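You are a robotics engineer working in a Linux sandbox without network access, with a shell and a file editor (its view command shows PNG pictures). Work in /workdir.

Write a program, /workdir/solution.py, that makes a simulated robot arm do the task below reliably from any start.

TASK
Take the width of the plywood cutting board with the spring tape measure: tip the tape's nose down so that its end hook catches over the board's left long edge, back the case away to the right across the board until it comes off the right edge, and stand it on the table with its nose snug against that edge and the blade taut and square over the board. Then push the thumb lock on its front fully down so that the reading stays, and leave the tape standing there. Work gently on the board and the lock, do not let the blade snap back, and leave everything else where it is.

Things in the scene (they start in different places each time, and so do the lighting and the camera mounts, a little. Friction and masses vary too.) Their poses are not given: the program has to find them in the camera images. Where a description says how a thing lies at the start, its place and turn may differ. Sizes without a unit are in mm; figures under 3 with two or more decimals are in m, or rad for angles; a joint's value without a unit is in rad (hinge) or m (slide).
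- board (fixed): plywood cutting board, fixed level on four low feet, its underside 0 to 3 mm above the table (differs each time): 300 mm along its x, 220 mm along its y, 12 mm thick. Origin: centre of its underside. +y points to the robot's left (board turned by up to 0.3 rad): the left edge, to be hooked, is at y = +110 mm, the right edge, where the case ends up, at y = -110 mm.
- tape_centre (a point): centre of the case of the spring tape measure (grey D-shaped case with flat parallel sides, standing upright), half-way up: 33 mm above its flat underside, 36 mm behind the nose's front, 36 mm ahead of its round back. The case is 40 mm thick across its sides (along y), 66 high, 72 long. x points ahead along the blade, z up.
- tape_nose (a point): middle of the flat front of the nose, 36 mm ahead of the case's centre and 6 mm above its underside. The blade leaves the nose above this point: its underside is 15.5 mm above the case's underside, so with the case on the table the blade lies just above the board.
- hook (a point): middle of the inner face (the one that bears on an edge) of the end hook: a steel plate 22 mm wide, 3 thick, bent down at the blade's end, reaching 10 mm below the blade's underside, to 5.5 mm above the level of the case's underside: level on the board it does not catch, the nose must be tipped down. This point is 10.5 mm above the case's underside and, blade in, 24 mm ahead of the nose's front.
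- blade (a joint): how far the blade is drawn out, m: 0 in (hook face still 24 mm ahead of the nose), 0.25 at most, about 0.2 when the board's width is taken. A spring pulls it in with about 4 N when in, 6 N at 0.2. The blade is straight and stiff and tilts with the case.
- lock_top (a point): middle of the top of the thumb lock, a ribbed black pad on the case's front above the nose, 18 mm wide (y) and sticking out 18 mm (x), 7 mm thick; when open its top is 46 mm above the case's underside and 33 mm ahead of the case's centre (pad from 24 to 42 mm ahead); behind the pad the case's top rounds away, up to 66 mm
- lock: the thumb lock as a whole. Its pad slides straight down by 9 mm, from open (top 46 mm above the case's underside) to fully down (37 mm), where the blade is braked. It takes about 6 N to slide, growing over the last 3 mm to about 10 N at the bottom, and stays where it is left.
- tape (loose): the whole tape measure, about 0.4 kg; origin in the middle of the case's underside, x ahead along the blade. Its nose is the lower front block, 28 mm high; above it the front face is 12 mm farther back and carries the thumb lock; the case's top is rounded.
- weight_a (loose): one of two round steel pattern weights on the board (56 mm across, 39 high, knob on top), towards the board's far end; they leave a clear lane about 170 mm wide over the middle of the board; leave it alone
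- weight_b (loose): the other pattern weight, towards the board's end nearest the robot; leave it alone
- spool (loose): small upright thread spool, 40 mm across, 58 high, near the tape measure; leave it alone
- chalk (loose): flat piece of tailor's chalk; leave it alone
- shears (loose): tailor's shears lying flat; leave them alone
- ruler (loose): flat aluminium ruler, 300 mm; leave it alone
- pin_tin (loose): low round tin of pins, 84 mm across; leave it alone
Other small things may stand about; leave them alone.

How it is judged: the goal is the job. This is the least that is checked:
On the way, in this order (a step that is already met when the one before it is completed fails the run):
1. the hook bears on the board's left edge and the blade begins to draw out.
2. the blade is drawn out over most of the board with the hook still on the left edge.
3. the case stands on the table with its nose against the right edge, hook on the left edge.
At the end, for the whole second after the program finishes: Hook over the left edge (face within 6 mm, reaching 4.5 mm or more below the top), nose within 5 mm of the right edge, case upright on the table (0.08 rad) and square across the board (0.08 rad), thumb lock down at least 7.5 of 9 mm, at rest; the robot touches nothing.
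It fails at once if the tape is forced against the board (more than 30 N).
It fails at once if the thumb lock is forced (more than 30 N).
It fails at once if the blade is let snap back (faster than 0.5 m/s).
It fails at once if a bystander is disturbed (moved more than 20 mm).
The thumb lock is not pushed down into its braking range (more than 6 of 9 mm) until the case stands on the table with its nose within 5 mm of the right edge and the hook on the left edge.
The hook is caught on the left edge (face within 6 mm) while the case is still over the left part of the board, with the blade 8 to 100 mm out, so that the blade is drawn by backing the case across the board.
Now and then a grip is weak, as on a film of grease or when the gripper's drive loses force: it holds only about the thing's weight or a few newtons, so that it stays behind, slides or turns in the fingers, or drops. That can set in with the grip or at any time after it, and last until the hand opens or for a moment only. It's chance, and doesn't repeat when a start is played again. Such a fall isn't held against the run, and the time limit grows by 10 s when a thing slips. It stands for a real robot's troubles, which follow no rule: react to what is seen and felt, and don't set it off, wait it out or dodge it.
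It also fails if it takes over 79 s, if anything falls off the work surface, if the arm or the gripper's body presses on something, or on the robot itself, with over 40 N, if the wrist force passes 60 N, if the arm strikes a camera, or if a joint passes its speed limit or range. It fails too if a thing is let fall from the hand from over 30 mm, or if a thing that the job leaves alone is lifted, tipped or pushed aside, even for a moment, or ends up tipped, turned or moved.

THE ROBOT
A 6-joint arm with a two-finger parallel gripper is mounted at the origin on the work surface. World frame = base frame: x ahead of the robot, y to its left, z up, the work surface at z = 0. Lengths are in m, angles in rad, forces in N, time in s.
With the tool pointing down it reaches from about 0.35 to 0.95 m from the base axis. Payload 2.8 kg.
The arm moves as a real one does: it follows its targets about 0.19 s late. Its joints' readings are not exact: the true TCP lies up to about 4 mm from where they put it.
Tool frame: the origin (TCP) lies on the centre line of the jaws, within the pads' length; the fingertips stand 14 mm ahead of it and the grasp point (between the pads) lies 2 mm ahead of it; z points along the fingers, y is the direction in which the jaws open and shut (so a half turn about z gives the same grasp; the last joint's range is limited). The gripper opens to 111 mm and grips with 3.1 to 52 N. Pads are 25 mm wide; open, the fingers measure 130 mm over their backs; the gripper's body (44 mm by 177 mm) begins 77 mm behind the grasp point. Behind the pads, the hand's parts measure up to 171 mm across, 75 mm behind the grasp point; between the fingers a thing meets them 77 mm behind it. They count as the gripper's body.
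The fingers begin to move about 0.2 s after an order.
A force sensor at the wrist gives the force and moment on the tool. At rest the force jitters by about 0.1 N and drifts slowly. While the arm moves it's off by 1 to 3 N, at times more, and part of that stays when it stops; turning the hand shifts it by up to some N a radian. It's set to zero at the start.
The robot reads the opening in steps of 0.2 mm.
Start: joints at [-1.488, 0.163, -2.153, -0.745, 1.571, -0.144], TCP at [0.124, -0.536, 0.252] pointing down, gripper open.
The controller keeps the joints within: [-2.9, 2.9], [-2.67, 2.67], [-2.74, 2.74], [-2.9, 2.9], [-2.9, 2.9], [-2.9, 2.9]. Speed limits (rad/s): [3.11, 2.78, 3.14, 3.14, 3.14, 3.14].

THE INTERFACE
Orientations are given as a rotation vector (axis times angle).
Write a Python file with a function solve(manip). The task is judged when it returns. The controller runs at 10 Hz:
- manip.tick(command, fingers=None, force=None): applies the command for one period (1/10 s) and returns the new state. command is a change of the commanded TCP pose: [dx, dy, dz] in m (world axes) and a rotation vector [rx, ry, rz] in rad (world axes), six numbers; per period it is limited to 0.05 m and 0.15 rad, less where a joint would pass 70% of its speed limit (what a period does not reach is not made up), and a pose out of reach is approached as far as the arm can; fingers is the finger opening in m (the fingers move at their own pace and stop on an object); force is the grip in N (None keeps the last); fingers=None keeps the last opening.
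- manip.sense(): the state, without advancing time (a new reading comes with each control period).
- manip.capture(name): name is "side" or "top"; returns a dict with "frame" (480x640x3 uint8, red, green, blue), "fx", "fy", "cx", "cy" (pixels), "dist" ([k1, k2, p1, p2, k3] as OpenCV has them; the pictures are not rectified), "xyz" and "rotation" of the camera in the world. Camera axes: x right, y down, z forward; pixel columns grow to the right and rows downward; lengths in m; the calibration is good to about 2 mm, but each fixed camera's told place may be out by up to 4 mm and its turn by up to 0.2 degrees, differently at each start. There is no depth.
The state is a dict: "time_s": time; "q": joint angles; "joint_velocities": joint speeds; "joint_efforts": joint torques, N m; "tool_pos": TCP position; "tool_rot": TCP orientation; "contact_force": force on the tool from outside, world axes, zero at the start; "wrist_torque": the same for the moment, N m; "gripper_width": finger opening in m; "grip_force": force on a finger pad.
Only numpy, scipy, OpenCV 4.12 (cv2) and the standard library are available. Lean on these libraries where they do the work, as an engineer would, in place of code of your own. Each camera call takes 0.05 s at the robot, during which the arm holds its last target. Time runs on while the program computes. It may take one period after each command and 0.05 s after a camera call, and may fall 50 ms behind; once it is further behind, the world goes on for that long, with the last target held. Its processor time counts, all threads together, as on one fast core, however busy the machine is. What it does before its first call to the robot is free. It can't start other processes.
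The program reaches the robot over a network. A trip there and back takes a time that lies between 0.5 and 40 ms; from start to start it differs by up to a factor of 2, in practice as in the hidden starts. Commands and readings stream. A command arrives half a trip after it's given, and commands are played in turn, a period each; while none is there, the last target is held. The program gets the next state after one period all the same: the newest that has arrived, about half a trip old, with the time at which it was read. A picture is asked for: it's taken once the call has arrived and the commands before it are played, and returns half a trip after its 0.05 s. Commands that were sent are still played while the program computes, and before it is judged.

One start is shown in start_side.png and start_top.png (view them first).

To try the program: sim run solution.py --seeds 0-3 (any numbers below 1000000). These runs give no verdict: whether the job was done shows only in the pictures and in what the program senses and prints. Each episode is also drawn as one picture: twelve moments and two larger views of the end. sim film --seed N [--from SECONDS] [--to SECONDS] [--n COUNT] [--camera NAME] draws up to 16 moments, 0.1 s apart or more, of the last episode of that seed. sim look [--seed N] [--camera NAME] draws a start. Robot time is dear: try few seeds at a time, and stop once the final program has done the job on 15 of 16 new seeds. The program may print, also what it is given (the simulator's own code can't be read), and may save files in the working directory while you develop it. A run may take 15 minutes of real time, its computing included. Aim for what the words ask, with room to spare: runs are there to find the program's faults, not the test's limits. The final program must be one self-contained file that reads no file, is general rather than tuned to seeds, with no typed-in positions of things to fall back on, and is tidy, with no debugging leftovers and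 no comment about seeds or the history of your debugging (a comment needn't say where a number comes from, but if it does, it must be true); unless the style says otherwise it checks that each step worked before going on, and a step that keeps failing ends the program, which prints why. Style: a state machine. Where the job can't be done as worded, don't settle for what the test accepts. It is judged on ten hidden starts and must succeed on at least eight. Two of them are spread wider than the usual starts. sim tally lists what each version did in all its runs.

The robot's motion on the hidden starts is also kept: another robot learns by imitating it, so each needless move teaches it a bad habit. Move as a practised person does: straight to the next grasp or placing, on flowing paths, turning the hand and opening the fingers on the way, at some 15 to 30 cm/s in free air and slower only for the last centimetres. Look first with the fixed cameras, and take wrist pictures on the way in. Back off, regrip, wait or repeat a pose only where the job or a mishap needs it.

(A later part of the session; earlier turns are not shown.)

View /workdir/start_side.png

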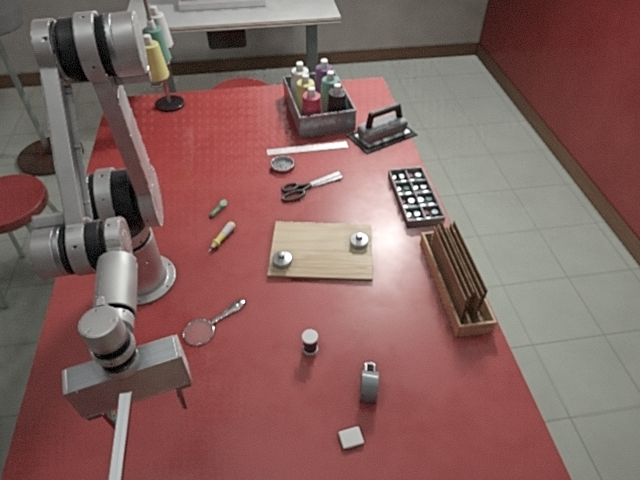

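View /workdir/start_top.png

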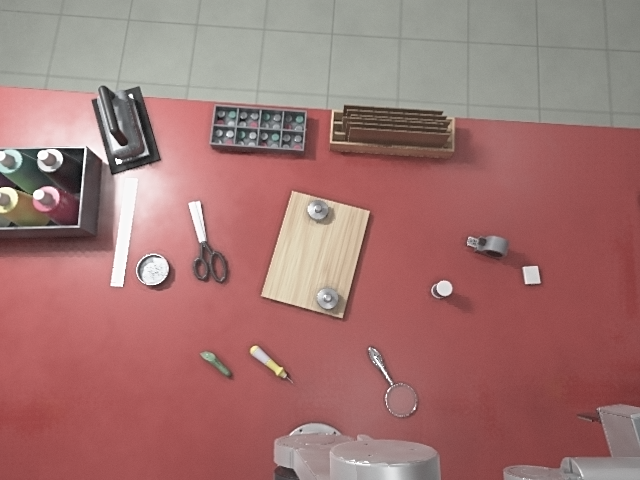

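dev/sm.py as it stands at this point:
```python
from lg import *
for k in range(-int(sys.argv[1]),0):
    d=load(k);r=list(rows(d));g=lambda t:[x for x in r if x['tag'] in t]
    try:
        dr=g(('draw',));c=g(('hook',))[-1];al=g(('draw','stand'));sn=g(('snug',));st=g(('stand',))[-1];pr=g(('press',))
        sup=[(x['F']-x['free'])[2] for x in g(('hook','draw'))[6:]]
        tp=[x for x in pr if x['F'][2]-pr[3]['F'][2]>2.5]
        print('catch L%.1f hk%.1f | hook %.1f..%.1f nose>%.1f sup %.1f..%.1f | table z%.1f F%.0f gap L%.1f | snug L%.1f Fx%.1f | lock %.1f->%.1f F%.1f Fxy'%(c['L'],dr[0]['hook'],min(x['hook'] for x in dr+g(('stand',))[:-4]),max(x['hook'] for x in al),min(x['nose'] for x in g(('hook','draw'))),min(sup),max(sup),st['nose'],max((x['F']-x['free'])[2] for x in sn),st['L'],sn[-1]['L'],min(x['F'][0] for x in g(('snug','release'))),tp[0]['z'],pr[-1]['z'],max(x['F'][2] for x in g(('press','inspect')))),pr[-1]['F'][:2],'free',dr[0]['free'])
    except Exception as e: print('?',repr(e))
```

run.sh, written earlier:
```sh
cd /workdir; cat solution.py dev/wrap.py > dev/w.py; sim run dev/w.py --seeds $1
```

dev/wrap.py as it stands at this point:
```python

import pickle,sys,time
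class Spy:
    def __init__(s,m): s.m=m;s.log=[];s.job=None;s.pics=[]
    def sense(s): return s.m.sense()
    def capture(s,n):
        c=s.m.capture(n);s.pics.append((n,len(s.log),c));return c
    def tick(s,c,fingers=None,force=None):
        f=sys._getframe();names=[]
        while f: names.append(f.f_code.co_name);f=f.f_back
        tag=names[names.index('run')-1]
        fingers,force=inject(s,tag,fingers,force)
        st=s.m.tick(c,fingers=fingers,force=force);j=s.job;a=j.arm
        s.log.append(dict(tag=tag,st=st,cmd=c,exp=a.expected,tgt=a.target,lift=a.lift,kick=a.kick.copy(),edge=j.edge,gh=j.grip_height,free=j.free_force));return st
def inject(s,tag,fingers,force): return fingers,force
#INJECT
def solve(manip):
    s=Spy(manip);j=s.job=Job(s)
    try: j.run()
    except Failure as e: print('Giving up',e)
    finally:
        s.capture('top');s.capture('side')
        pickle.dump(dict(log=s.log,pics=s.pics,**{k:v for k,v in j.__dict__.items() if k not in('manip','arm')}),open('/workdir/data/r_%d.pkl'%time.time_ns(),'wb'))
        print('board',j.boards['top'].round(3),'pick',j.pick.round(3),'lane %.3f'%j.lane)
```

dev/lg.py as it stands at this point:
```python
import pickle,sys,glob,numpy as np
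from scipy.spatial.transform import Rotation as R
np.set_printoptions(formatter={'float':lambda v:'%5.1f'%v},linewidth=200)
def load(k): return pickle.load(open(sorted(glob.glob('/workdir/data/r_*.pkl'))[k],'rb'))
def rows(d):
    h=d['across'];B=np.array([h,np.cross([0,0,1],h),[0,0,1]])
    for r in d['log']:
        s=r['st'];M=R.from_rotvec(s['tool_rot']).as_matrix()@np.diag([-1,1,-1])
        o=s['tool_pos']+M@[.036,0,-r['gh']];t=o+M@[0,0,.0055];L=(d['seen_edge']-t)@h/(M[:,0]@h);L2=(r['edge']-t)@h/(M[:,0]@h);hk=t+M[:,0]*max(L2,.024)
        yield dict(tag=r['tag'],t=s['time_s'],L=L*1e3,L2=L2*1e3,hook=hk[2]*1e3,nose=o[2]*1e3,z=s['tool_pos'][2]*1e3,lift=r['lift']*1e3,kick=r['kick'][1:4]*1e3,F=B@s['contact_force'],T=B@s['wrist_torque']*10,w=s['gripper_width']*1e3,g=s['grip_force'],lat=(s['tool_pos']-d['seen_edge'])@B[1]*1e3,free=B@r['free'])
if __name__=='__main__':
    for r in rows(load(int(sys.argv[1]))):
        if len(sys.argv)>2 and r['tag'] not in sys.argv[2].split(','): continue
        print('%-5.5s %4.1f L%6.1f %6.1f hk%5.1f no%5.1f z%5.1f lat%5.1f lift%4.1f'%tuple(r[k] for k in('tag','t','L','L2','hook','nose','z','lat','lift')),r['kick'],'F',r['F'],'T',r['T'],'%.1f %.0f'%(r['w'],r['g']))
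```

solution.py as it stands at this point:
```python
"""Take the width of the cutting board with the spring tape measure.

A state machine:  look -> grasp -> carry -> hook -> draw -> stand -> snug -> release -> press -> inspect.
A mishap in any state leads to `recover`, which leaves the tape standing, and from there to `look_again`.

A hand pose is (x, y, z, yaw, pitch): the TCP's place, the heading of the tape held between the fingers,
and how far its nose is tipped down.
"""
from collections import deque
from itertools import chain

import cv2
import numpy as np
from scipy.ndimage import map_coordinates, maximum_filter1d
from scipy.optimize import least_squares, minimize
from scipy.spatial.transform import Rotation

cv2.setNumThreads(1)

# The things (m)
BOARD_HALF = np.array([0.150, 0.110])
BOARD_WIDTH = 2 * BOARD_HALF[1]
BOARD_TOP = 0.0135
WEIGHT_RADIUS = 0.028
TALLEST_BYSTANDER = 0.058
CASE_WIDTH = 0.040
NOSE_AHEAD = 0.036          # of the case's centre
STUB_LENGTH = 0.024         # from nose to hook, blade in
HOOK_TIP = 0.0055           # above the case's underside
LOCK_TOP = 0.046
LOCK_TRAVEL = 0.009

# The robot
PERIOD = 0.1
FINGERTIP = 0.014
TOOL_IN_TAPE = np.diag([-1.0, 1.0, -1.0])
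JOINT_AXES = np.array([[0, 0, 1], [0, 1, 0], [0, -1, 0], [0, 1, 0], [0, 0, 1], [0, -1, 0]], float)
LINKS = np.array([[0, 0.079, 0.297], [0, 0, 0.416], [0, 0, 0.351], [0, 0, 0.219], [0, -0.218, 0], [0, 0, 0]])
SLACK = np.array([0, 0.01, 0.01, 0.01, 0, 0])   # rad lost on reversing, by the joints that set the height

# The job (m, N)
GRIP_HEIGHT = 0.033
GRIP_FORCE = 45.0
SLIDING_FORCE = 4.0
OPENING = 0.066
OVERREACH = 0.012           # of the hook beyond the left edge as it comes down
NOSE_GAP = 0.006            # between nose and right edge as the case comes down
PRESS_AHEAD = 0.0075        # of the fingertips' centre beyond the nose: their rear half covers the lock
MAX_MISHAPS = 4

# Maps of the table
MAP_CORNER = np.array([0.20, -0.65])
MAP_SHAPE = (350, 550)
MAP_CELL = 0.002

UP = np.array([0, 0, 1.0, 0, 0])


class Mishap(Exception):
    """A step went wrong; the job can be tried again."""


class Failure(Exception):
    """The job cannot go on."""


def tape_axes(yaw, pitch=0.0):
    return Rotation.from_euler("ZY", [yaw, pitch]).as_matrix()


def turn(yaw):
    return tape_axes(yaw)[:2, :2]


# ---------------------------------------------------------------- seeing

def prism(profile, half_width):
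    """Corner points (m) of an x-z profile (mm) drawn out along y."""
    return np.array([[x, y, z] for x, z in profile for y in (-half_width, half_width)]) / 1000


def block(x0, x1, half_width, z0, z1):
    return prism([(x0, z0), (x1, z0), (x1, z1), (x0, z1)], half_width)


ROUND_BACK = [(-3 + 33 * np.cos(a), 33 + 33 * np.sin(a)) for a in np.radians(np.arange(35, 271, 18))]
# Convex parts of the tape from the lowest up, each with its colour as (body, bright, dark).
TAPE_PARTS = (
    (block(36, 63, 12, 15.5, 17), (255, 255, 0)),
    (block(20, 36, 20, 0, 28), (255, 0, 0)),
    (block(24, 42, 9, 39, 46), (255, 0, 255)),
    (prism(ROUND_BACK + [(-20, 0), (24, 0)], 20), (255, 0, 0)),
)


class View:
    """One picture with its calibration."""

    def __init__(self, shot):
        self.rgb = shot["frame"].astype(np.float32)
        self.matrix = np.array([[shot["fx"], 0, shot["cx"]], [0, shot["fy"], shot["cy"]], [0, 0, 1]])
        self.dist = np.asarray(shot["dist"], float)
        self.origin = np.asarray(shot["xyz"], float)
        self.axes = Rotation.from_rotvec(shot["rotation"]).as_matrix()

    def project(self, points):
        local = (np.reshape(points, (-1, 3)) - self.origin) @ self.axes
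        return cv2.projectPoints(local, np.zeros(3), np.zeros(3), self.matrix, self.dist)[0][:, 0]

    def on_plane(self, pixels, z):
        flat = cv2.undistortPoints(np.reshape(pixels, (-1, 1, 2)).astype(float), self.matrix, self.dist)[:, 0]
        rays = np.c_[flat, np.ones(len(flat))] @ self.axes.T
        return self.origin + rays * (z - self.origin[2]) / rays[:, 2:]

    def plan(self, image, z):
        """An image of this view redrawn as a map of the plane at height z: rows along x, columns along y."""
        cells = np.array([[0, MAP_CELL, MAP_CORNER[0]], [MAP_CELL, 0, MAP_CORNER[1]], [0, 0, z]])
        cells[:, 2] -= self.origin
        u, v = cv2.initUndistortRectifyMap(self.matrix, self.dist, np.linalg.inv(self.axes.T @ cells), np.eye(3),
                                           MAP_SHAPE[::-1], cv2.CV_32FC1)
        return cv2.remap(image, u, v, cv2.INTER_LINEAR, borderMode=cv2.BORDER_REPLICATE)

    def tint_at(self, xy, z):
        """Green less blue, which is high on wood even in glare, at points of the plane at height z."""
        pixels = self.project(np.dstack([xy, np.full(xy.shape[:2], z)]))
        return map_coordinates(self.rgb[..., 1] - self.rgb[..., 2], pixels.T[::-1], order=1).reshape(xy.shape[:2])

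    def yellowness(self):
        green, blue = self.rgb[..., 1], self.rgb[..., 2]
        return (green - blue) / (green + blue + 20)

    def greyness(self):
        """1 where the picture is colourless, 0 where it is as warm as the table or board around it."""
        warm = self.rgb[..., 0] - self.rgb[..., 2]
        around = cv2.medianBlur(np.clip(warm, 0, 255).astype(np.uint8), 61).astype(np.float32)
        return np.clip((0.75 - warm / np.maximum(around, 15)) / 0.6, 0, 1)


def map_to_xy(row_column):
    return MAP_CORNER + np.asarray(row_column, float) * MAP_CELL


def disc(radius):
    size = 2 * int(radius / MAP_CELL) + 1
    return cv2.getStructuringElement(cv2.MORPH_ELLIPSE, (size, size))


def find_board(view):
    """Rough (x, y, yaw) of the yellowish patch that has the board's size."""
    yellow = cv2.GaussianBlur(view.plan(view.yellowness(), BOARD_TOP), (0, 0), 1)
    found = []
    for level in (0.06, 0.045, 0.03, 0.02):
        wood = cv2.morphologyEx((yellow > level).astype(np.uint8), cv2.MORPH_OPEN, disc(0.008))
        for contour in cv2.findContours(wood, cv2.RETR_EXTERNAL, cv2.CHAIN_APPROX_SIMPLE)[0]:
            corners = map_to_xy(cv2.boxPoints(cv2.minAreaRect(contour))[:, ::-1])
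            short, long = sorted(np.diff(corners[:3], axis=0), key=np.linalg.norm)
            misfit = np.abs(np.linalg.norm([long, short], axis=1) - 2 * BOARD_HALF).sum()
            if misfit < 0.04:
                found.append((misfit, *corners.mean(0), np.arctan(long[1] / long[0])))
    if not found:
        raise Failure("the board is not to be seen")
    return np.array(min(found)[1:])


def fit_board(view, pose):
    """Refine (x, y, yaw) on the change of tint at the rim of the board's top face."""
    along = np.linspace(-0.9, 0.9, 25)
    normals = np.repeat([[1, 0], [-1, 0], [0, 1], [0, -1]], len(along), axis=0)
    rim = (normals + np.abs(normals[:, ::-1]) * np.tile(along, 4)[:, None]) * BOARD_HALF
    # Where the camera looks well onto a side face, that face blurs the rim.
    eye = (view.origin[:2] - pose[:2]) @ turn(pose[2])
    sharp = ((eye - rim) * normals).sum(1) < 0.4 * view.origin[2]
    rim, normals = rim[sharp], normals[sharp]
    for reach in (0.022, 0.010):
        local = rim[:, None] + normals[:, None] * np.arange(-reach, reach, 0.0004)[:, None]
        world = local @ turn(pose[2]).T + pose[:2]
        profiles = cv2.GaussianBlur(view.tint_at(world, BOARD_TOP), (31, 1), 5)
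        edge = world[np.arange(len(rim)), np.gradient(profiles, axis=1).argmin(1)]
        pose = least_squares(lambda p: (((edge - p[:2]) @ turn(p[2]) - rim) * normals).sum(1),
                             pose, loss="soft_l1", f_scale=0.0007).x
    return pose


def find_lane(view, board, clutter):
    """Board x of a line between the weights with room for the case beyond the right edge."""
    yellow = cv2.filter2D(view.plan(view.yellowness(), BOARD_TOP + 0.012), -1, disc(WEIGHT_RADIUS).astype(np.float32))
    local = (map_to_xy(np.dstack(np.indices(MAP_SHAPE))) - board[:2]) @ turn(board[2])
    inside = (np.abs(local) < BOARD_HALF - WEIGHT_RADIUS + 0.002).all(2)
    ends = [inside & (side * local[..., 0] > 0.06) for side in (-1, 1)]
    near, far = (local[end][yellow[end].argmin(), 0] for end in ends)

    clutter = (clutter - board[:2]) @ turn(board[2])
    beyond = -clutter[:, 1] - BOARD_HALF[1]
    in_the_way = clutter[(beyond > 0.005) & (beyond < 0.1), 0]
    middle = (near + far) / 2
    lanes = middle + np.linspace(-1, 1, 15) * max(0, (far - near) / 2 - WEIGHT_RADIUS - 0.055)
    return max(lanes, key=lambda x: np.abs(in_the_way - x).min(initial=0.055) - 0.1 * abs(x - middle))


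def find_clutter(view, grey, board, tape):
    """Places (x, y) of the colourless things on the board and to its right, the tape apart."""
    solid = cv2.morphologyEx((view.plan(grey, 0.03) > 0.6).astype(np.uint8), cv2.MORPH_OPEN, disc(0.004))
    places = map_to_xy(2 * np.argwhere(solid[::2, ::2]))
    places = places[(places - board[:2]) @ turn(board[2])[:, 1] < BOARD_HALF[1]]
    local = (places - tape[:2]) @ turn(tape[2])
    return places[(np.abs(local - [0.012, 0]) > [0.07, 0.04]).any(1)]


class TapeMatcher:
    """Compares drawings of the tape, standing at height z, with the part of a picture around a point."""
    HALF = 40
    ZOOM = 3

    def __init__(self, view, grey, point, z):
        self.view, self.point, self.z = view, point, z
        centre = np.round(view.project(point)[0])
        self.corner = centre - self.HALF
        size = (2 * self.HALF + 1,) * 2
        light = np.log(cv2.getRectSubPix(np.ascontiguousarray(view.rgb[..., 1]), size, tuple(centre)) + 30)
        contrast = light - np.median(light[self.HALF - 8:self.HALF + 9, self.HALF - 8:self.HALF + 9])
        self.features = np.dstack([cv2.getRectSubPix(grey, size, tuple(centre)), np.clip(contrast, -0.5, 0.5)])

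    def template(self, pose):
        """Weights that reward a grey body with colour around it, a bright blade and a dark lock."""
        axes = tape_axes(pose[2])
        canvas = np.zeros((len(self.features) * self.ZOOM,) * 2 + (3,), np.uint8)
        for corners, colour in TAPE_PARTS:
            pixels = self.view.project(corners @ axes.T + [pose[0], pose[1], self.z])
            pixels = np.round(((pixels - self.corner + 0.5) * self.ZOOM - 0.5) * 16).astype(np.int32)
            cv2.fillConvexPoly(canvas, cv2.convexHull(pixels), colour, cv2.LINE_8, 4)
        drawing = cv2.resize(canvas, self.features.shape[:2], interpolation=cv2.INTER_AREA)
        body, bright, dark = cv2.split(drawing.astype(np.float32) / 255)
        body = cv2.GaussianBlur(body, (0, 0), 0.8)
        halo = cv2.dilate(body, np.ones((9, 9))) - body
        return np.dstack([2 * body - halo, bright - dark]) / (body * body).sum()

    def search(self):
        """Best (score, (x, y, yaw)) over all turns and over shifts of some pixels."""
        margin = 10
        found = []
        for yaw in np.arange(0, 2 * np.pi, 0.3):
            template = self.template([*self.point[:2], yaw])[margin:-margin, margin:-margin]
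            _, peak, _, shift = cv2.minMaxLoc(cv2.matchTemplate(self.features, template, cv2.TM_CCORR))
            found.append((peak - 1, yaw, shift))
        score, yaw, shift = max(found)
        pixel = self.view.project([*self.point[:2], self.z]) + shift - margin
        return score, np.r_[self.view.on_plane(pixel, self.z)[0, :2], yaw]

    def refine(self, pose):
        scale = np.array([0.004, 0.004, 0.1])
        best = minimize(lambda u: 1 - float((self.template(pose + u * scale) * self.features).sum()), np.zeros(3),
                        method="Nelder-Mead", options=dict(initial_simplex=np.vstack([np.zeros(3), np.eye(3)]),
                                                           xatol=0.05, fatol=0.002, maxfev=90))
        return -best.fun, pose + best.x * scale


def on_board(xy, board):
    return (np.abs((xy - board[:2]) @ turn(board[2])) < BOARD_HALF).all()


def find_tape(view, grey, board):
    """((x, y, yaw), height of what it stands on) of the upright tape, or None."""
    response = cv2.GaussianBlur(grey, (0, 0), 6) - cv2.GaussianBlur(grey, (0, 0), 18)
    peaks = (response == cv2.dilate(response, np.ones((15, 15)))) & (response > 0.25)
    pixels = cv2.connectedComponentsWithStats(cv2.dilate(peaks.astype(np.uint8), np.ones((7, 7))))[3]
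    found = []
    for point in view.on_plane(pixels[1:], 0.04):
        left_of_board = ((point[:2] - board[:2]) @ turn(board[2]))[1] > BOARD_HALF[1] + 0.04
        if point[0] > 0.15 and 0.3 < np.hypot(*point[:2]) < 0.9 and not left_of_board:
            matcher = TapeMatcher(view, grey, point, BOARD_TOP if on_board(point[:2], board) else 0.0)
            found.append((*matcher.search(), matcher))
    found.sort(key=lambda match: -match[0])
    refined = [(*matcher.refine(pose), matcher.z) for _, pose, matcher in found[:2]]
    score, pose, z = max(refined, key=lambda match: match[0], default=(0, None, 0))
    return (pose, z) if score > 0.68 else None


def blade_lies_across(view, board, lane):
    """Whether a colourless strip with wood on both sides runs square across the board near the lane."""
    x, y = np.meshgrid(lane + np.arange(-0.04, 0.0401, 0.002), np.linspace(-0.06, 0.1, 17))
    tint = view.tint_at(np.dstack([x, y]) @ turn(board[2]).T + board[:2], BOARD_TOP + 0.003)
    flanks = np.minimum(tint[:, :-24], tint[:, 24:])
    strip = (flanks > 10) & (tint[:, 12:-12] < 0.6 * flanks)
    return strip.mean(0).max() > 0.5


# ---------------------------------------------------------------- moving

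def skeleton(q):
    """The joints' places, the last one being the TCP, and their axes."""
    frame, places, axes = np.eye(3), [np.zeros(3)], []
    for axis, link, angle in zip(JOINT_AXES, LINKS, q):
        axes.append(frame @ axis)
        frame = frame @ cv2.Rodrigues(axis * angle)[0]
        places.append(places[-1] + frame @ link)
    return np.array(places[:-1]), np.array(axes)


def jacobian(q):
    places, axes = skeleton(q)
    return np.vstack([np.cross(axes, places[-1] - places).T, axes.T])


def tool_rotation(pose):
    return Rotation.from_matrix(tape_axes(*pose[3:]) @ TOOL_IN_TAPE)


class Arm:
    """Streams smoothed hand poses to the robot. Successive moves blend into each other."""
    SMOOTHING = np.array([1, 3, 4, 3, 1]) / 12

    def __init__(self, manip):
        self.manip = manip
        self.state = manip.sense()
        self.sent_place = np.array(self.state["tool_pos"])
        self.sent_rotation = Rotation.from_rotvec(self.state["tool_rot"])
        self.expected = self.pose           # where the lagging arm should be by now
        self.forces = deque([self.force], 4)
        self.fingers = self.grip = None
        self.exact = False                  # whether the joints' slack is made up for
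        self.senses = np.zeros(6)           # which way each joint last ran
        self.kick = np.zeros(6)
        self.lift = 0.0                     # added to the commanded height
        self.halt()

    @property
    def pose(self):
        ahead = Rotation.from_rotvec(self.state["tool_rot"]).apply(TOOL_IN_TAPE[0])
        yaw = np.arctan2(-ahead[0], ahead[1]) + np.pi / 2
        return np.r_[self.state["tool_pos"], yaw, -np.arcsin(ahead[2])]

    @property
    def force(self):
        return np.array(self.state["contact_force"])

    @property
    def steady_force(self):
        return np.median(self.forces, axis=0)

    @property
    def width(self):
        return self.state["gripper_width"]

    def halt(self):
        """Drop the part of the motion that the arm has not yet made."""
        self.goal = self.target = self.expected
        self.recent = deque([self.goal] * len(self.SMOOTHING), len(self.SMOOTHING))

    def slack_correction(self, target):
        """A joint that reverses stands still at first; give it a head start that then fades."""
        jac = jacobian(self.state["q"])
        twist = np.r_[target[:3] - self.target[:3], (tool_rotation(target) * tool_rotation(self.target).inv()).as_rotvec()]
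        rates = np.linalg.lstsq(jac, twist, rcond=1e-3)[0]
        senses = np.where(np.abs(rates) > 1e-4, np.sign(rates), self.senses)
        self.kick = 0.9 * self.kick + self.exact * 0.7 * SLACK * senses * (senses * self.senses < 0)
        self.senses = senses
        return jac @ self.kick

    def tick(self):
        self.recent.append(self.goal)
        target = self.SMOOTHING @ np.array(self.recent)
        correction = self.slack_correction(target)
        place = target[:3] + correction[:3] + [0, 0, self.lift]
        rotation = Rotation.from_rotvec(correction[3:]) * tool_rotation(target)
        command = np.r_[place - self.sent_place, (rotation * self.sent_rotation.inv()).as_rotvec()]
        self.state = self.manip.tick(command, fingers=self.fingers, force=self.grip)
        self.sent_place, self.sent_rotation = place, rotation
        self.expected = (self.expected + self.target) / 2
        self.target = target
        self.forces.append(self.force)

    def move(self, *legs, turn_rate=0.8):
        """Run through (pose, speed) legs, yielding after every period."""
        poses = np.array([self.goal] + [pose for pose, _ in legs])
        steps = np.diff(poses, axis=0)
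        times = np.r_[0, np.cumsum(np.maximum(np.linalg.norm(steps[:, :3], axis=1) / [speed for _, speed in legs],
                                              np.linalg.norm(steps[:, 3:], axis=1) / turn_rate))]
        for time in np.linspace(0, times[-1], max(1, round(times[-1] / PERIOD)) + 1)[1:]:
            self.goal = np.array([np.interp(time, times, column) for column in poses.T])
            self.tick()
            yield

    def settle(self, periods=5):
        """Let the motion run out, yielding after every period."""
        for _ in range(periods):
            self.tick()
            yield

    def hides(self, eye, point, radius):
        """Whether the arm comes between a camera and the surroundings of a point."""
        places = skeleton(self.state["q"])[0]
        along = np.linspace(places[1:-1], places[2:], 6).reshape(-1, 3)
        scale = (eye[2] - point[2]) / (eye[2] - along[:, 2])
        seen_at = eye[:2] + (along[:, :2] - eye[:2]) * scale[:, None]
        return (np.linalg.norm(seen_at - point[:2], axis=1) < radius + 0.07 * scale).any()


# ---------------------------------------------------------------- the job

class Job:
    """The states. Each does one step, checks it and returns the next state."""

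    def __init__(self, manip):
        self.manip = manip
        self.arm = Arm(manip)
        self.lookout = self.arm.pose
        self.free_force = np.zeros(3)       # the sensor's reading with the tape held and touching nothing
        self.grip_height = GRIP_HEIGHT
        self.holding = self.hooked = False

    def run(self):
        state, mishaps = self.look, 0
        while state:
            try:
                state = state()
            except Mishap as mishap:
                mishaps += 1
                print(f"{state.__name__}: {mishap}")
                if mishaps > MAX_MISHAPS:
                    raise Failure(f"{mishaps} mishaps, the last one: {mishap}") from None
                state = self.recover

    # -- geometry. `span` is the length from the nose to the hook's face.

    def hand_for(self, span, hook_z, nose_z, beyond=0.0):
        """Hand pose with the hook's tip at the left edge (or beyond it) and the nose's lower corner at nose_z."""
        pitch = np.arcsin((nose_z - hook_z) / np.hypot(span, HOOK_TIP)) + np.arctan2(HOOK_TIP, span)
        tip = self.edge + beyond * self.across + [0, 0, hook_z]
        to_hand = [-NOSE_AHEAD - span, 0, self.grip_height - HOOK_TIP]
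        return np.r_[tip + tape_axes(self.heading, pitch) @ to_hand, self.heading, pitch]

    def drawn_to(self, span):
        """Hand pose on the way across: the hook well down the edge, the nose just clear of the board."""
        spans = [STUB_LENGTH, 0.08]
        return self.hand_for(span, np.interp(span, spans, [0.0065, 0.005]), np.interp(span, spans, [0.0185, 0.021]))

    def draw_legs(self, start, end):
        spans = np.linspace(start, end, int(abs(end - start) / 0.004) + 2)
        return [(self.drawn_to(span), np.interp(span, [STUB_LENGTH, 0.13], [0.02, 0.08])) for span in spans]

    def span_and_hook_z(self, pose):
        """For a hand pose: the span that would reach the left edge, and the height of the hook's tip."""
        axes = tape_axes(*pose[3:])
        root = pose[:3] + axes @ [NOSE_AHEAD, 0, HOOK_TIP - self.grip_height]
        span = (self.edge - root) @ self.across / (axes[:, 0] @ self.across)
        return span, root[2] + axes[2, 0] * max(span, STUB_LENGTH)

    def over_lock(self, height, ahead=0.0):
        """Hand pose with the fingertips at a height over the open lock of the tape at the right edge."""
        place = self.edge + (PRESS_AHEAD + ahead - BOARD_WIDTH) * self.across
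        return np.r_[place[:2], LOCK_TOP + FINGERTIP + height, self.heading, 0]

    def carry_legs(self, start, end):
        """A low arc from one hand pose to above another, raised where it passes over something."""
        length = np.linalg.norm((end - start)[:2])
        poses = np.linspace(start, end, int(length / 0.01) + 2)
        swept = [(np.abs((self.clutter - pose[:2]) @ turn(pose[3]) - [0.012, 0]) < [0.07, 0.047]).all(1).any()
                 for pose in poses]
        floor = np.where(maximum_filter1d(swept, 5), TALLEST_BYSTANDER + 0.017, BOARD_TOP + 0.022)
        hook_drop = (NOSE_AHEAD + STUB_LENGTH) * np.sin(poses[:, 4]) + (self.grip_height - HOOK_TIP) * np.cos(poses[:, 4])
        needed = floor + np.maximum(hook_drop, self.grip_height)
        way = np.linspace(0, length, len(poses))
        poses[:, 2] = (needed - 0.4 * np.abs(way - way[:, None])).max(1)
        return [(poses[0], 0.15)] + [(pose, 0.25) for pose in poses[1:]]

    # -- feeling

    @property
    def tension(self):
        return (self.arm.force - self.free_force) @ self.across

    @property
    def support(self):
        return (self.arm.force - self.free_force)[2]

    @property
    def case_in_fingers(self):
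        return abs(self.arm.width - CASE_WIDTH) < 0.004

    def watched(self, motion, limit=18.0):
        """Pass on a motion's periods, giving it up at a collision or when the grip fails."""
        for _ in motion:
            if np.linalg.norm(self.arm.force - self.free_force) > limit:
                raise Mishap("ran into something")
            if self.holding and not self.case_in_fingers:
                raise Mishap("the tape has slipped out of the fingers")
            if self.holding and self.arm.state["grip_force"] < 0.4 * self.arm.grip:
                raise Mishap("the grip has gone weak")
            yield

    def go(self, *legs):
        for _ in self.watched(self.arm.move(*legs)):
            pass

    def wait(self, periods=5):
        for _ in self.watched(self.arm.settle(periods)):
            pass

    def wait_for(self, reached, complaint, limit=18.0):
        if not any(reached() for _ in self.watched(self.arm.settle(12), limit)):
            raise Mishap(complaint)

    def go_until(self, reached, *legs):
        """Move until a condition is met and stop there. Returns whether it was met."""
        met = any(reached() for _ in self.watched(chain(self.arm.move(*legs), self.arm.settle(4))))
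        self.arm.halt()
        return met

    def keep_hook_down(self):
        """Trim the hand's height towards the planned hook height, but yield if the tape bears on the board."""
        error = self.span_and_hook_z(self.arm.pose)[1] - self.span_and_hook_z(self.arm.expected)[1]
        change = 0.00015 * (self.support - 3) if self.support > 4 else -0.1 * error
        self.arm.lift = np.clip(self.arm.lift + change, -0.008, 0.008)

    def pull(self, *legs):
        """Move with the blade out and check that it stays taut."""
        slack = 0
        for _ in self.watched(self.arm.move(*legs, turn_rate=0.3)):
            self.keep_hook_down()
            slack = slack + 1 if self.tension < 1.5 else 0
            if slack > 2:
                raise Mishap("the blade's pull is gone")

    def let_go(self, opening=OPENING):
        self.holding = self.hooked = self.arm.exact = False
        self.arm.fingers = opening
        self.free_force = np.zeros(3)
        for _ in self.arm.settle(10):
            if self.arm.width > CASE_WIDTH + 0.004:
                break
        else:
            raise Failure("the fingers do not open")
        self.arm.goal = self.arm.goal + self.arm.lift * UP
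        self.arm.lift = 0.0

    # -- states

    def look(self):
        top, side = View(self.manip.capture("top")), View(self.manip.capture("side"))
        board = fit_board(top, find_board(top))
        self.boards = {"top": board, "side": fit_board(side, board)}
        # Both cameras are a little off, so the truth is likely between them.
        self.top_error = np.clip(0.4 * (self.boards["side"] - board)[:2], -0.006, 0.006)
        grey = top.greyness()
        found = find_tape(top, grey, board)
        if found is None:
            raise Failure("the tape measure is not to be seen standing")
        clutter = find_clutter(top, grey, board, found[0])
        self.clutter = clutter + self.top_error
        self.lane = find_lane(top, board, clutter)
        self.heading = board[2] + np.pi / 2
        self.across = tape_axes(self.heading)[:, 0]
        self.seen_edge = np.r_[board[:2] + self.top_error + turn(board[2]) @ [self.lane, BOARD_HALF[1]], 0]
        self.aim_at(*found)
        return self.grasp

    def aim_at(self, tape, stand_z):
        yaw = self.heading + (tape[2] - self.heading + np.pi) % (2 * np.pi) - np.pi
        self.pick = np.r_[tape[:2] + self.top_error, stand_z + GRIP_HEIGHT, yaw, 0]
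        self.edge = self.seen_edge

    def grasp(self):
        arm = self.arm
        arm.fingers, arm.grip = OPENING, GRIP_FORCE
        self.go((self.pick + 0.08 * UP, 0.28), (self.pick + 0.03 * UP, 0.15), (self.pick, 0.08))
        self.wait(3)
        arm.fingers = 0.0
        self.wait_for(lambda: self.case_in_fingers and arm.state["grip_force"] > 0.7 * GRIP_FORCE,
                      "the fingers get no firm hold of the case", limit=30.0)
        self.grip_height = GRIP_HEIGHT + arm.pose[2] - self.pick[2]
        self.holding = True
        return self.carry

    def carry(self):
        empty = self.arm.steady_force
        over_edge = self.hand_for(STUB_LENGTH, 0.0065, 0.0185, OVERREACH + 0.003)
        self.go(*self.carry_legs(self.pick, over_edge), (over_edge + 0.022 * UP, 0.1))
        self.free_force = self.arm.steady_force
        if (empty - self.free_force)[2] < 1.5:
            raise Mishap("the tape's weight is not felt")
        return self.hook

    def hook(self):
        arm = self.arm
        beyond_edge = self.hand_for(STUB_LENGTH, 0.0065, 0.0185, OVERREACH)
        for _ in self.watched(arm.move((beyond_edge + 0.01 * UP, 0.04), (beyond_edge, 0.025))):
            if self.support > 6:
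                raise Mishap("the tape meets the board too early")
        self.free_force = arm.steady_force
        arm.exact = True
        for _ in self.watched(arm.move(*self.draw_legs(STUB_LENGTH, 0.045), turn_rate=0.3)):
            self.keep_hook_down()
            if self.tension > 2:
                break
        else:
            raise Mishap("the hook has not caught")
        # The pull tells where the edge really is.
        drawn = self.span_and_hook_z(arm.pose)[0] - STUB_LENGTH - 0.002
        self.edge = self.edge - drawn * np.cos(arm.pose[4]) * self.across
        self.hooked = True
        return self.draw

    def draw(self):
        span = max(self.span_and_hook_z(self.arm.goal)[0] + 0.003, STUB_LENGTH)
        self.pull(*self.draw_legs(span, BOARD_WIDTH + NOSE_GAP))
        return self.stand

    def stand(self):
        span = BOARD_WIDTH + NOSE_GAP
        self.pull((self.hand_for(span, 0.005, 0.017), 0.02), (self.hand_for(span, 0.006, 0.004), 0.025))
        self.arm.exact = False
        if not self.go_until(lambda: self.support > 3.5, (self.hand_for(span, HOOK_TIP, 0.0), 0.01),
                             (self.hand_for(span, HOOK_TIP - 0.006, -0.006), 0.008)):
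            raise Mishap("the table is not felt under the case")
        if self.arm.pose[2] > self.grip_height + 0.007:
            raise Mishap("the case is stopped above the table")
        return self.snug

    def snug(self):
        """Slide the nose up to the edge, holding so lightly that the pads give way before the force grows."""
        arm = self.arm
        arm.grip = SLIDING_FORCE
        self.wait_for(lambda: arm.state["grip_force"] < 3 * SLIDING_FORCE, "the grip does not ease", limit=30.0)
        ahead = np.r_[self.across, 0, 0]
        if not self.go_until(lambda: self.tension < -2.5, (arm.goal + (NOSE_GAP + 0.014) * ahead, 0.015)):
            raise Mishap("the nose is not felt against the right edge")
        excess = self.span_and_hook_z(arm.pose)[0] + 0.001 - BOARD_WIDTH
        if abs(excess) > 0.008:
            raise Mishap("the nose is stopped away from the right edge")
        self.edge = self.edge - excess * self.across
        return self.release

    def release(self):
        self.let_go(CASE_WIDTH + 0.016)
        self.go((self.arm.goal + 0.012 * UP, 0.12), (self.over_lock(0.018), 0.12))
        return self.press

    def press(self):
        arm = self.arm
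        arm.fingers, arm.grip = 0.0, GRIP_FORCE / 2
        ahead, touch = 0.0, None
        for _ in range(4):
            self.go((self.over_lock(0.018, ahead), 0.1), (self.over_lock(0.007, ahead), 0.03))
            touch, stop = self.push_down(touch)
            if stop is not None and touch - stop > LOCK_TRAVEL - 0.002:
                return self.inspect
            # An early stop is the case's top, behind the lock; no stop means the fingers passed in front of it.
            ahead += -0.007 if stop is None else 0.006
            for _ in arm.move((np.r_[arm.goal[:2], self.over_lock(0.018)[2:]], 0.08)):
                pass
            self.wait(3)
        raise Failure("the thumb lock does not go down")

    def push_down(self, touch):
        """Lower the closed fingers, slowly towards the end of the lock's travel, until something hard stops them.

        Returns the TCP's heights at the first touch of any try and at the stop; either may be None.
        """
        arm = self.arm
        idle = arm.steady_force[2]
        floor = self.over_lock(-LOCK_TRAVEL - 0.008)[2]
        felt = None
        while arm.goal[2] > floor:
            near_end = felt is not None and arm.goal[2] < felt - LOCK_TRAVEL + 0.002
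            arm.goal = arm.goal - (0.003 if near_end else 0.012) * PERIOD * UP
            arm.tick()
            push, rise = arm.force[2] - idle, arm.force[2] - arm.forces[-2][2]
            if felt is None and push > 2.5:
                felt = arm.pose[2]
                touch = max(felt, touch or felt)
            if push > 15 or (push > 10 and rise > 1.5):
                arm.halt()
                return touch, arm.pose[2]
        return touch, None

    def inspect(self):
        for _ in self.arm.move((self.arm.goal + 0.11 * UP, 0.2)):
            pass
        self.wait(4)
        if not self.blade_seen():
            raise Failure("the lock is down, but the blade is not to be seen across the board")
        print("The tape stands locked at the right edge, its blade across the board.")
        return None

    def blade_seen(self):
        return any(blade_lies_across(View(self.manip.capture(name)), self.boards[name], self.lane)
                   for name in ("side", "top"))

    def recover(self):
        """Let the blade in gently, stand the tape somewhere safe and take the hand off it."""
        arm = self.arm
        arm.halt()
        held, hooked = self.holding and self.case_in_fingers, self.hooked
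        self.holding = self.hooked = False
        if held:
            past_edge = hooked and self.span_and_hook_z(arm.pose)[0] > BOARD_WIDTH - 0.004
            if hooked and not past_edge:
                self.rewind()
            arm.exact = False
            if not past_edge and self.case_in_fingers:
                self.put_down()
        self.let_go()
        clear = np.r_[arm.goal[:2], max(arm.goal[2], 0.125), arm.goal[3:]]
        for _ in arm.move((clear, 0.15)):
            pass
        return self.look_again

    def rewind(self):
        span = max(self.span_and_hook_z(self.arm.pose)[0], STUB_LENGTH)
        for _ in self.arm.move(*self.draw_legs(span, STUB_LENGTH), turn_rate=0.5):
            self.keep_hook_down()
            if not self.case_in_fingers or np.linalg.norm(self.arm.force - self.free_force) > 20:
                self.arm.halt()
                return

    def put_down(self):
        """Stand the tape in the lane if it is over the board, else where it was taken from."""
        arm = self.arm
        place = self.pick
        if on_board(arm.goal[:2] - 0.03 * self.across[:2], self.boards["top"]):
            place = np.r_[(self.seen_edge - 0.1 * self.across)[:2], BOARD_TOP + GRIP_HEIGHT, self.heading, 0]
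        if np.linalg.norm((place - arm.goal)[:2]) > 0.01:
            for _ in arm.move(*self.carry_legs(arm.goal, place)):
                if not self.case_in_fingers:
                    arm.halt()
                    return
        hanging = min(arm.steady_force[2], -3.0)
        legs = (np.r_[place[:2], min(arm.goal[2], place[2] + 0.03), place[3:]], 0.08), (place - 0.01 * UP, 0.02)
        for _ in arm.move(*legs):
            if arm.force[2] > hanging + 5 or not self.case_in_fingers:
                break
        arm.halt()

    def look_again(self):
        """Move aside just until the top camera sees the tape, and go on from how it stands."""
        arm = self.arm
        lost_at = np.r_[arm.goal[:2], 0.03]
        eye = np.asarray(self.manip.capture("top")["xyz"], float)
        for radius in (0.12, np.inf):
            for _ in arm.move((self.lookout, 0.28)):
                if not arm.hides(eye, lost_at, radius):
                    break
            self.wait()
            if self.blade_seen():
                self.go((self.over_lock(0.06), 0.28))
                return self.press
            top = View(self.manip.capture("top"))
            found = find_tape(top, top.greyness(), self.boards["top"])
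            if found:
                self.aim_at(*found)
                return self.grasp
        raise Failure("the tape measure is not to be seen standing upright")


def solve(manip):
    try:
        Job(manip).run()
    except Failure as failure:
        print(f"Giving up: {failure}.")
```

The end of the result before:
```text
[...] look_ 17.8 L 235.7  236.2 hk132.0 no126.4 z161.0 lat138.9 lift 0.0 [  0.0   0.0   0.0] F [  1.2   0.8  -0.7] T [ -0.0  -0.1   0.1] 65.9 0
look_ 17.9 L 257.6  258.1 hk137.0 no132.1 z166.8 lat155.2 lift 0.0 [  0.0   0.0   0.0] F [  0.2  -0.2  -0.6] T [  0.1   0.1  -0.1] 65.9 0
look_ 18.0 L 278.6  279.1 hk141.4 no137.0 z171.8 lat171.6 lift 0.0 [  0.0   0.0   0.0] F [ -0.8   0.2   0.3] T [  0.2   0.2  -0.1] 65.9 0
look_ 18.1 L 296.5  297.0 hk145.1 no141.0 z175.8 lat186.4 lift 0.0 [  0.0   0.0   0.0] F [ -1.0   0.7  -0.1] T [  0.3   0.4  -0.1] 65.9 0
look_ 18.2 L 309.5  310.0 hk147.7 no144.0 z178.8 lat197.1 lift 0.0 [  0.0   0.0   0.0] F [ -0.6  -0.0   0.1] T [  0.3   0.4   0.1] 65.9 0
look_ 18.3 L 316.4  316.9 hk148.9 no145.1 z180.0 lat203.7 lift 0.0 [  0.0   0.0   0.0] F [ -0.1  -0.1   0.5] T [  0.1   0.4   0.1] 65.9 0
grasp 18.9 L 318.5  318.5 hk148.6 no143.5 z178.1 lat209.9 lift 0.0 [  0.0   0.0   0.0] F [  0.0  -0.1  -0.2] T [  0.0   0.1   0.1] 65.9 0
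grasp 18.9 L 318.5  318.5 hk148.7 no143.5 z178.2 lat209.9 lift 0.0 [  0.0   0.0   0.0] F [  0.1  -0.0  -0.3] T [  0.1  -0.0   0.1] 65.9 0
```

```bash
cd /workdir; python3 - <<'E'
s=open('solution.py').read()
def sub(a,b,new):
    global s
    i=s.index(a);j=s.index(b,i);s=s[:i]+new+s[j:]
def rep(a,b):
    global s
    assert a in s,a
    s=s.replace(a,b)
rep("SLIDING_FORCE = 4.0\n","LIGHT_GRIP = 9.0            # carries the tape, but lets it slide before it is forced against anything\nSLIDING_GRIP = 4.0\n")
s=s.replace("SLIDING_FORCE","SLIDING_GRIP")
rep("OVERREACH = 0.012 ","CATCH_HOOK_Z = 0.0055       # heights of the hook's tip and the nose's lower corner as the hook catches\nCATCH_NOSE_Z = 0.018\nOVERREACH = 0.012 ")
rep("[0.0065, 0.005]), np.interp(span, spans, [0.0185, 0.021]))","XX")
sub("    def drawn_to(","    def span_and_hook_z",'''    def draw_legs(self, start, end, raised=0.0):
        """The way across between two spans: the hook well down the edge, the nose just clear of the board."""
        legs = []
        for span in np.linspace(start, end, int(abs(end - start) / 0.004) + 2):
            nose_z = np.interp(span, [STUB_LENGTH, 0.08], [CATCH_NOSE_Z + raised / 4, 0.021 + raised])
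            speed = np.interp(span, [STUB_LENGTH, 0.13], [0.02, 0.08])
            legs.append((self.hand_for(span, CATCH_HOOK_Z, nose_z), speed))
        return legs

''')
s=s.replace("0.0065, 0.0185","CATCH_HOOK_Z, CATCH_NOSE_Z")
rep("        self.lift = 0.0                     # added to the commanded height\n        self.halt()\n","        self.rebase()\n")
rep("        self.expected = self.pose           # where the lagging arm should be by now\n","")
rep("    def halt(self):",'''    def rebase(self):
        """Go on from where the hand really is."""
        self.expected = self.pose           # where the lagging arm should be by now
        self.lift = self.dip = 0.0          # added to the commanded height and pitch
        self.halt()

    def halt(self):''')
rep("* tool_rotation(target)\n        command","* tool_rotation(target + [0, 0, 0, 0, self.dip])\n        command")
rep("        self.expected = (self.expected + self.target) / 2\n","        self.expected = (self.expected + self.target) / 2\n        self.dipped = (self.dipped + self.dip) / 2\n")
rep("self.lift = self.dip = 0.0          # added to the commanded height and pitch\n","self.lift = self.dip = 0.0          # added to the commanded height and pitch\n        self.dipped = 0.0                   # how much of the dip has been made\n")
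sub("    def go_until(","    # -- states",'''    def go_until(self, reached, *legs):
        """Move until a contact is felt and stop there. Returns whether it was."""
        met = any(reached() for _ in self.watched(chain(self.arm.move(*legs), self.arm.settle(4)), limit=40.0))
        self.arm.halt()
        return met

    def keep_hook_down(self):
        """Hold the hook at its planned height, yield if the tape bears on the board, and do not let it climb."""
        arm = self.arm
        span, hook_z = self.span_and_hook_z(arm.pose - [0, 0, 0, 0, arm.dipped])
        error = hook_z - self.span_and_hook_z(arm.expected)[1]
        change = 0.00015 * (self.support - 3) if self.support > 4 else -0.1 * error
        arm.lift = np.clip(arm.lift + change, -0.008, 0.008)
        # A hook that creeps up the edge drags the hand down by its friction.
        if self.hooked and self.support < -0.3:
            arm.dip = min(arm.dip + 0.0006 * min(-0.3 - self.support, 1.5) / (span + NOSE_AHEAD), 0.2)

    def pull(self, *legs):
        """Move with the blade out and check that its pull stays steady."""
        def moment():
            return np.cross(self.arm.state["wrist_torque"], self.across)[2]

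        before, slack = moment(), 0
        for _ in self.watched(self.arm.move(*legs, turn_rate=0.3)):
            self.keep_hook_down()
            if before - moment() > 0.6:
                raise Mishap("the blade's pull has given way")
            before, slack = moment(), slack + 1 if self.tension < 1.5 else 0
            if slack > 2:
                raise Mishap("the blade's pull is gone")

    def let_go(self, opening=OPENING):
        self.holding = self.hooked = self.arm.exact = False
        self.arm.fingers = opening
        self.free_force = np.zeros(3)
        if not any(self.arm.width > CASE_WIDTH + 0.004 for _ in self.arm.settle(15)):
            raise Failure("the fingers do not open")
        self.arm.rebase()

''')
rep('''        for _ in self.watched(arm.move((beyond_edge + 0.01 * UP, 0.04), (beyond_edge, 0.025))):
            if self.support > 6:
                raise Mishap("the tape meets the board too early")
        self.free_force = arm.steady_force
        arm.exact = True
        for _ in self.watched(arm.move(*self.draw_legs(STUB_LENGTH, 0.045), turn_rate=0.3)):
            self.keep_hook_down()
''','''        arm.grip = LIGHT_GRIP
        for _ in self.watched(arm.move((beyond_edge + 0.01 * UP, 0.04), (beyond_edge, 0.025))):
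            if self.support > 6:
                raise Mishap("the tape meets the board too early")
        self.free_force = arm.steady_force
        arm.exact = True
        for period, _ in enumerate(self.watched(arm.move(*self.draw_legs(STUB_LENGTH, 0.045), turn_rate=0.3))):
            self.keep_hook_down()
            if period < 4 and self.support > 8:
                raise Mishap("the tape meets the board too early")
            if period == 3:
                arm.grip = GRIP_FORCE
''')
rep('''["grip_force"] < 0.4 * self.arm.grip:''','''["grip_force"] < 0.4 * min(self.arm.grips):''')
rep("        self.fingers = self.grip = None\n","        self.fingers, self.grip = None, GRIP_FORCE\n        self.grips = deque([self.grip], 5)  # the latest orders, which the gripper may not have followed yet\n")
rep("        self.forces.append(self.force)\n","        self.forces.append(self.force)\n        self.grips.append(self.grip)\n")
rep('''(self.hand_for(span, 0.005, 0.017), 0.02), (self.hand_for(span, 0.006, 0.004), 0.025))''','''(self.hand_for(span, HOOK_TIP, 0.017), 0.02), (self.hand_for(span, HOOK_TIP, 0.004), 0.025))''')
rep('''(self.hand_for(span, HOOK_TIP, 0.0), 0.01),
                             (self.hand_for(span, HOOK_TIP - 0.006, -0.006), 0.008)):''','''(self.hand_for(span, HOOK_TIP, 0.001), 0.012),
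                             (self.hand_for(span, HOOK_TIP - 0.007, -0.007), 0.006)):''')
rep('"the grip does not ease", limit=30.0)','"the grip does not ease")')
rep('''"the fingers get no firm hold of the case", limit=30.0)''','''"the fingers get no firm hold of the case")''')
rep("def wait_for(self, reached, complaint, limit=18.0):","def wait_for(self, reached, complaint):")
rep("self.arm.settle(12), limit)","self.arm.settle(12), limit=40.0)")
sub("    def recover(self):","    def look_again",'''    def recover(self):
        """Let the blade in gently, stand the tape somewhere safe and take the hand off it."""
        arm = self.arm
        arm.halt()
        nearly_stood = self.hooked and arm.pose[2] < self.grip_height + 0.012
        if self.holding and self.case_in_fingers and not nearly_stood:
            if self.hooked:
                self.rewind()
            self.hooked = arm.exact = False
            self.put_down()
        self.let_go()
        for _ in arm.move((np.r_[arm.goal[:2], max(arm.goal[2], 0.125), arm.goal[3:]], 0.15)):
            pass
        return self.look_again

    def rewind(self):
        """Go back along the blade until it pulls no more. The nose is kept high, as the case may have sagged."""
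        arm = self.arm
        span = max(self.span_and_hook_z(arm.pose)[0], STUB_LENGTH)
        legs = self.draw_legs(span, STUB_LENGTH, raised=0.008)
        legs.append((legs[-1][0] + 0.008 * np.r_[self.across, 0, 0], 0.02))
        slack = 0
        for _ in chain(arm.move(*legs, turn_rate=0.4), arm.settle(3)):
            self.keep_hook_down()
            slack = slack + 1 if self.tension < 1.0 else 0
            if slack > 2 or self.support > 12 or not self.case_in_fingers:
                break
        arm.halt()

    def put_down(self):
        """Stand the tape in the lane if it is over the board, else where it was taken from."""
        arm = self.arm
        place = self.pick
        if on_board(arm.goal[:2] - self.top_error, self.boards["top"], margin=0.05) and self.lifted:
            place = np.r_[(self.seen_edge - 0.09 * self.across)[:2], BOARD_TOP + GRIP_HEIGHT, self.heading, 0]
        place = place - [0, 0, arm.lift, 0, arm.dip]
        legs = self.carry_legs(arm.goal, place) if np.linalg.norm((place - arm.goal)[:2]) > 0.01 else []
        height = min(legs[-1][0][2] if legs else arm.goal[2], place[2] + 0.025)
        if any(not self.case_in_fingers for _ in arm.move(*legs, (np.r_[place[:2], height, place[3:]], 0.08))):
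            arm.halt()
            return
        arm.grip = SLIDING_GRIP
        for _ in chain(arm.move((place - 0.003 * UP, 0.03)), arm.settle(3)):
            if arm.force[2] > 1.0 or not self.case_in_fingers:
                break
        arm.halt()

''')
rep(" and self.lifted:",":")
rep('''def on_board(xy, board):
    return (np.abs((xy - board[:2]) @ turn(board[2])) < BOARD_HALF).all()''','''def on_board(xy, board, margin=0.0):
    return (np.abs((xy - board[:2]) @ turn(board[2])) < BOARD_HALF + margin).all()''')
open('solution.py','w').write(s)
s=open('dev/wrap.py').read()
s=s.replace("lift=a.lift,","lift=a.lift,dip=a.dip,")
s=s.replace("print('board'","print('id',round(j.boards['top'][0],3),'board'")
open('dev/wrap.py','w').write(s)
s=open('dev/lg.py').read()
s=s.replace("lift=r['lift']*1e3,","lift=r['lift']*1e3,dip=r.get('dip',0)*1e3,").replace("lift%4.1f'","lift%4.1f dip%3.0f'").replace("'lat','lift'))","'lat','lift','dip'))").replace("r['kick'],'F'","'F'")
open('dev/lg.py','w').write(s)
s=open('dev/sm.py').read()
s=s.replace("    try:\n","    print('%d id %.3f'%(k,d['boards']['top'][0]),end=' ')\n    try:\n        print('dip %.0f'%max(x['dip'] for x in r),'dT %.1f'%np.diff([x['T'][1] for x in g(('draw','stand'))][:-3]).max(),'carry %.1f'%(max(x['F'][2] for x in g(('carry',))[5:])-np.median([x['F'][2] for x in g(('carry',))[5:]])),end=' ')\n")
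open('dev/sm.py','w').write(s)
E
python3 dev/sm.py 5;  bash dev/run.sh 5-7; python3 dev/sm.py 3
```

```text
-5 id 0.479 dip 0 dT 1.1 carry 0.7 ? IndexError('list index out of range')
-4 id 0.527 dip 0 dT 1.0 carry 1.4 catch L25.1 hk8.2 | hook 4.4..8.2 nose>18.6 sup -1.8..2.0 | table z-0.2 F11 gap L225.1 | snug L221.5 Fx-7.3 | lock 61.7->52.7 F13.6 Fxy [  0.5   5.1] free [  0.7  -0.1  -4.5]
-3 id 0.603 dip 0 dT 1.2 carry 0.7 catch L29.2 hk8.8 | hook 4.4..8.8 nose>18.8 sup -1.4..2.0 | table z-0.3 F12 gap L228.5 | snug L223.1 Fx-6.8 | lock 61.7->53.2 F14.8 Fxy [  1.3   0.7] free [  0.2   0.0  -4.2]
-2 id 0.565 dip 0 dT 0.9 carry 0.9 ? ValueError('max() iterable argument is empty')
-1 id 0.600 dip 0 dT 14.9 carry 10.4 catch L26.7 hk8.0 | hook 3.0..8.4 nose>18.7 sup -2.4..2.4 | table z-0.8 F12 gap L226.2 | snug L222.2 Fx-7.0 | lock 61.8->53.3 F16.4 Fxy [  2.3   2.2] free [  0.4  -0.1  -4.7]
seed 5: ran (20.48 s, 0.23 s of it while the program computed)
  peaks (forces smoothed over 0.04 s; joint_speed as a share of its limit): {'wrist_N': 15.73, 'joint_speed': 0.39}
  printed:
    The tape stands locked at the right edge, its blade across the board.
    id 0.587 board [ 0.587  0.062 -0.131] pick [ 0.509 -0.35   0.033  1.888  0.   ] lane -0.001
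seed 6: ran (21.05 s, 0.23 s of it while the program computed)
  peaks (forces smoothed over 0.04 s; joint_speed as a share of its limit): {'wrist_N': 14.29, 'joint_speed': 0.33}
  printed:
    The tape stands locked at the right edge, its blade across the board.
    id 0.506 board [ 0.506  0.096 -0.075] pick [ 0.655 -0.248  0.033  2.16   0.   ] lane 0.005
seed 7: ran (28.01 s, 0.31 s of it while the program computed)
  peaks (forces smoothed over 0.04 s; joint_speed as a share of its limit): {'wrist_N': 8.95, 'joint_speed': 0.4}
  printed:
    draw: the blade's pull is gone
    Giving up the thumb lock does not go down
    id 0.574 board [ 0.574  0.158 -0.168] pick [ 0.433 -0.229  0.033  1.809  0.   ] lane 0.002
seed 5 drawn, picture: /workdir/pics/film_30_5.png
seed 6 drawn, picture: /workdir/pics/film_30_6.png
seed 7 drawn, picture: /workdir/pics/film_30_7.png
3 run
-3 id 0.587 dip 11 dT 0.9 carry 1.7 catch L24.8 hk7.1 | hook 2.5..7.1 nose>18.0 sup -1.1..2.2 | table z-0.6 F11 gap L225.1 | snug L220.0 Fx-6.9 | lock 61.9->53.0 F15.3 Fxy [  0.9   0.2] free [  0.5  -0.4  -4.5]
-2 id 0.506 dip 34 dT 1.4 carry 1.7 catch L31.3 hk8.5 | hook -4.1..8.5 nose>17.9 sup -1.5..1.8 | table z-1.2 F11 gap L231.5 | snug L226.6 Fx-8.3 | lock 61.7->52.7 F13.6 Fxy [  1.3   5.6] free [ -0.0  -0.1  -3.7]
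-1 id 0.574 ? ValueError('zero-size array to reduction operation maximum which has no identity')
```

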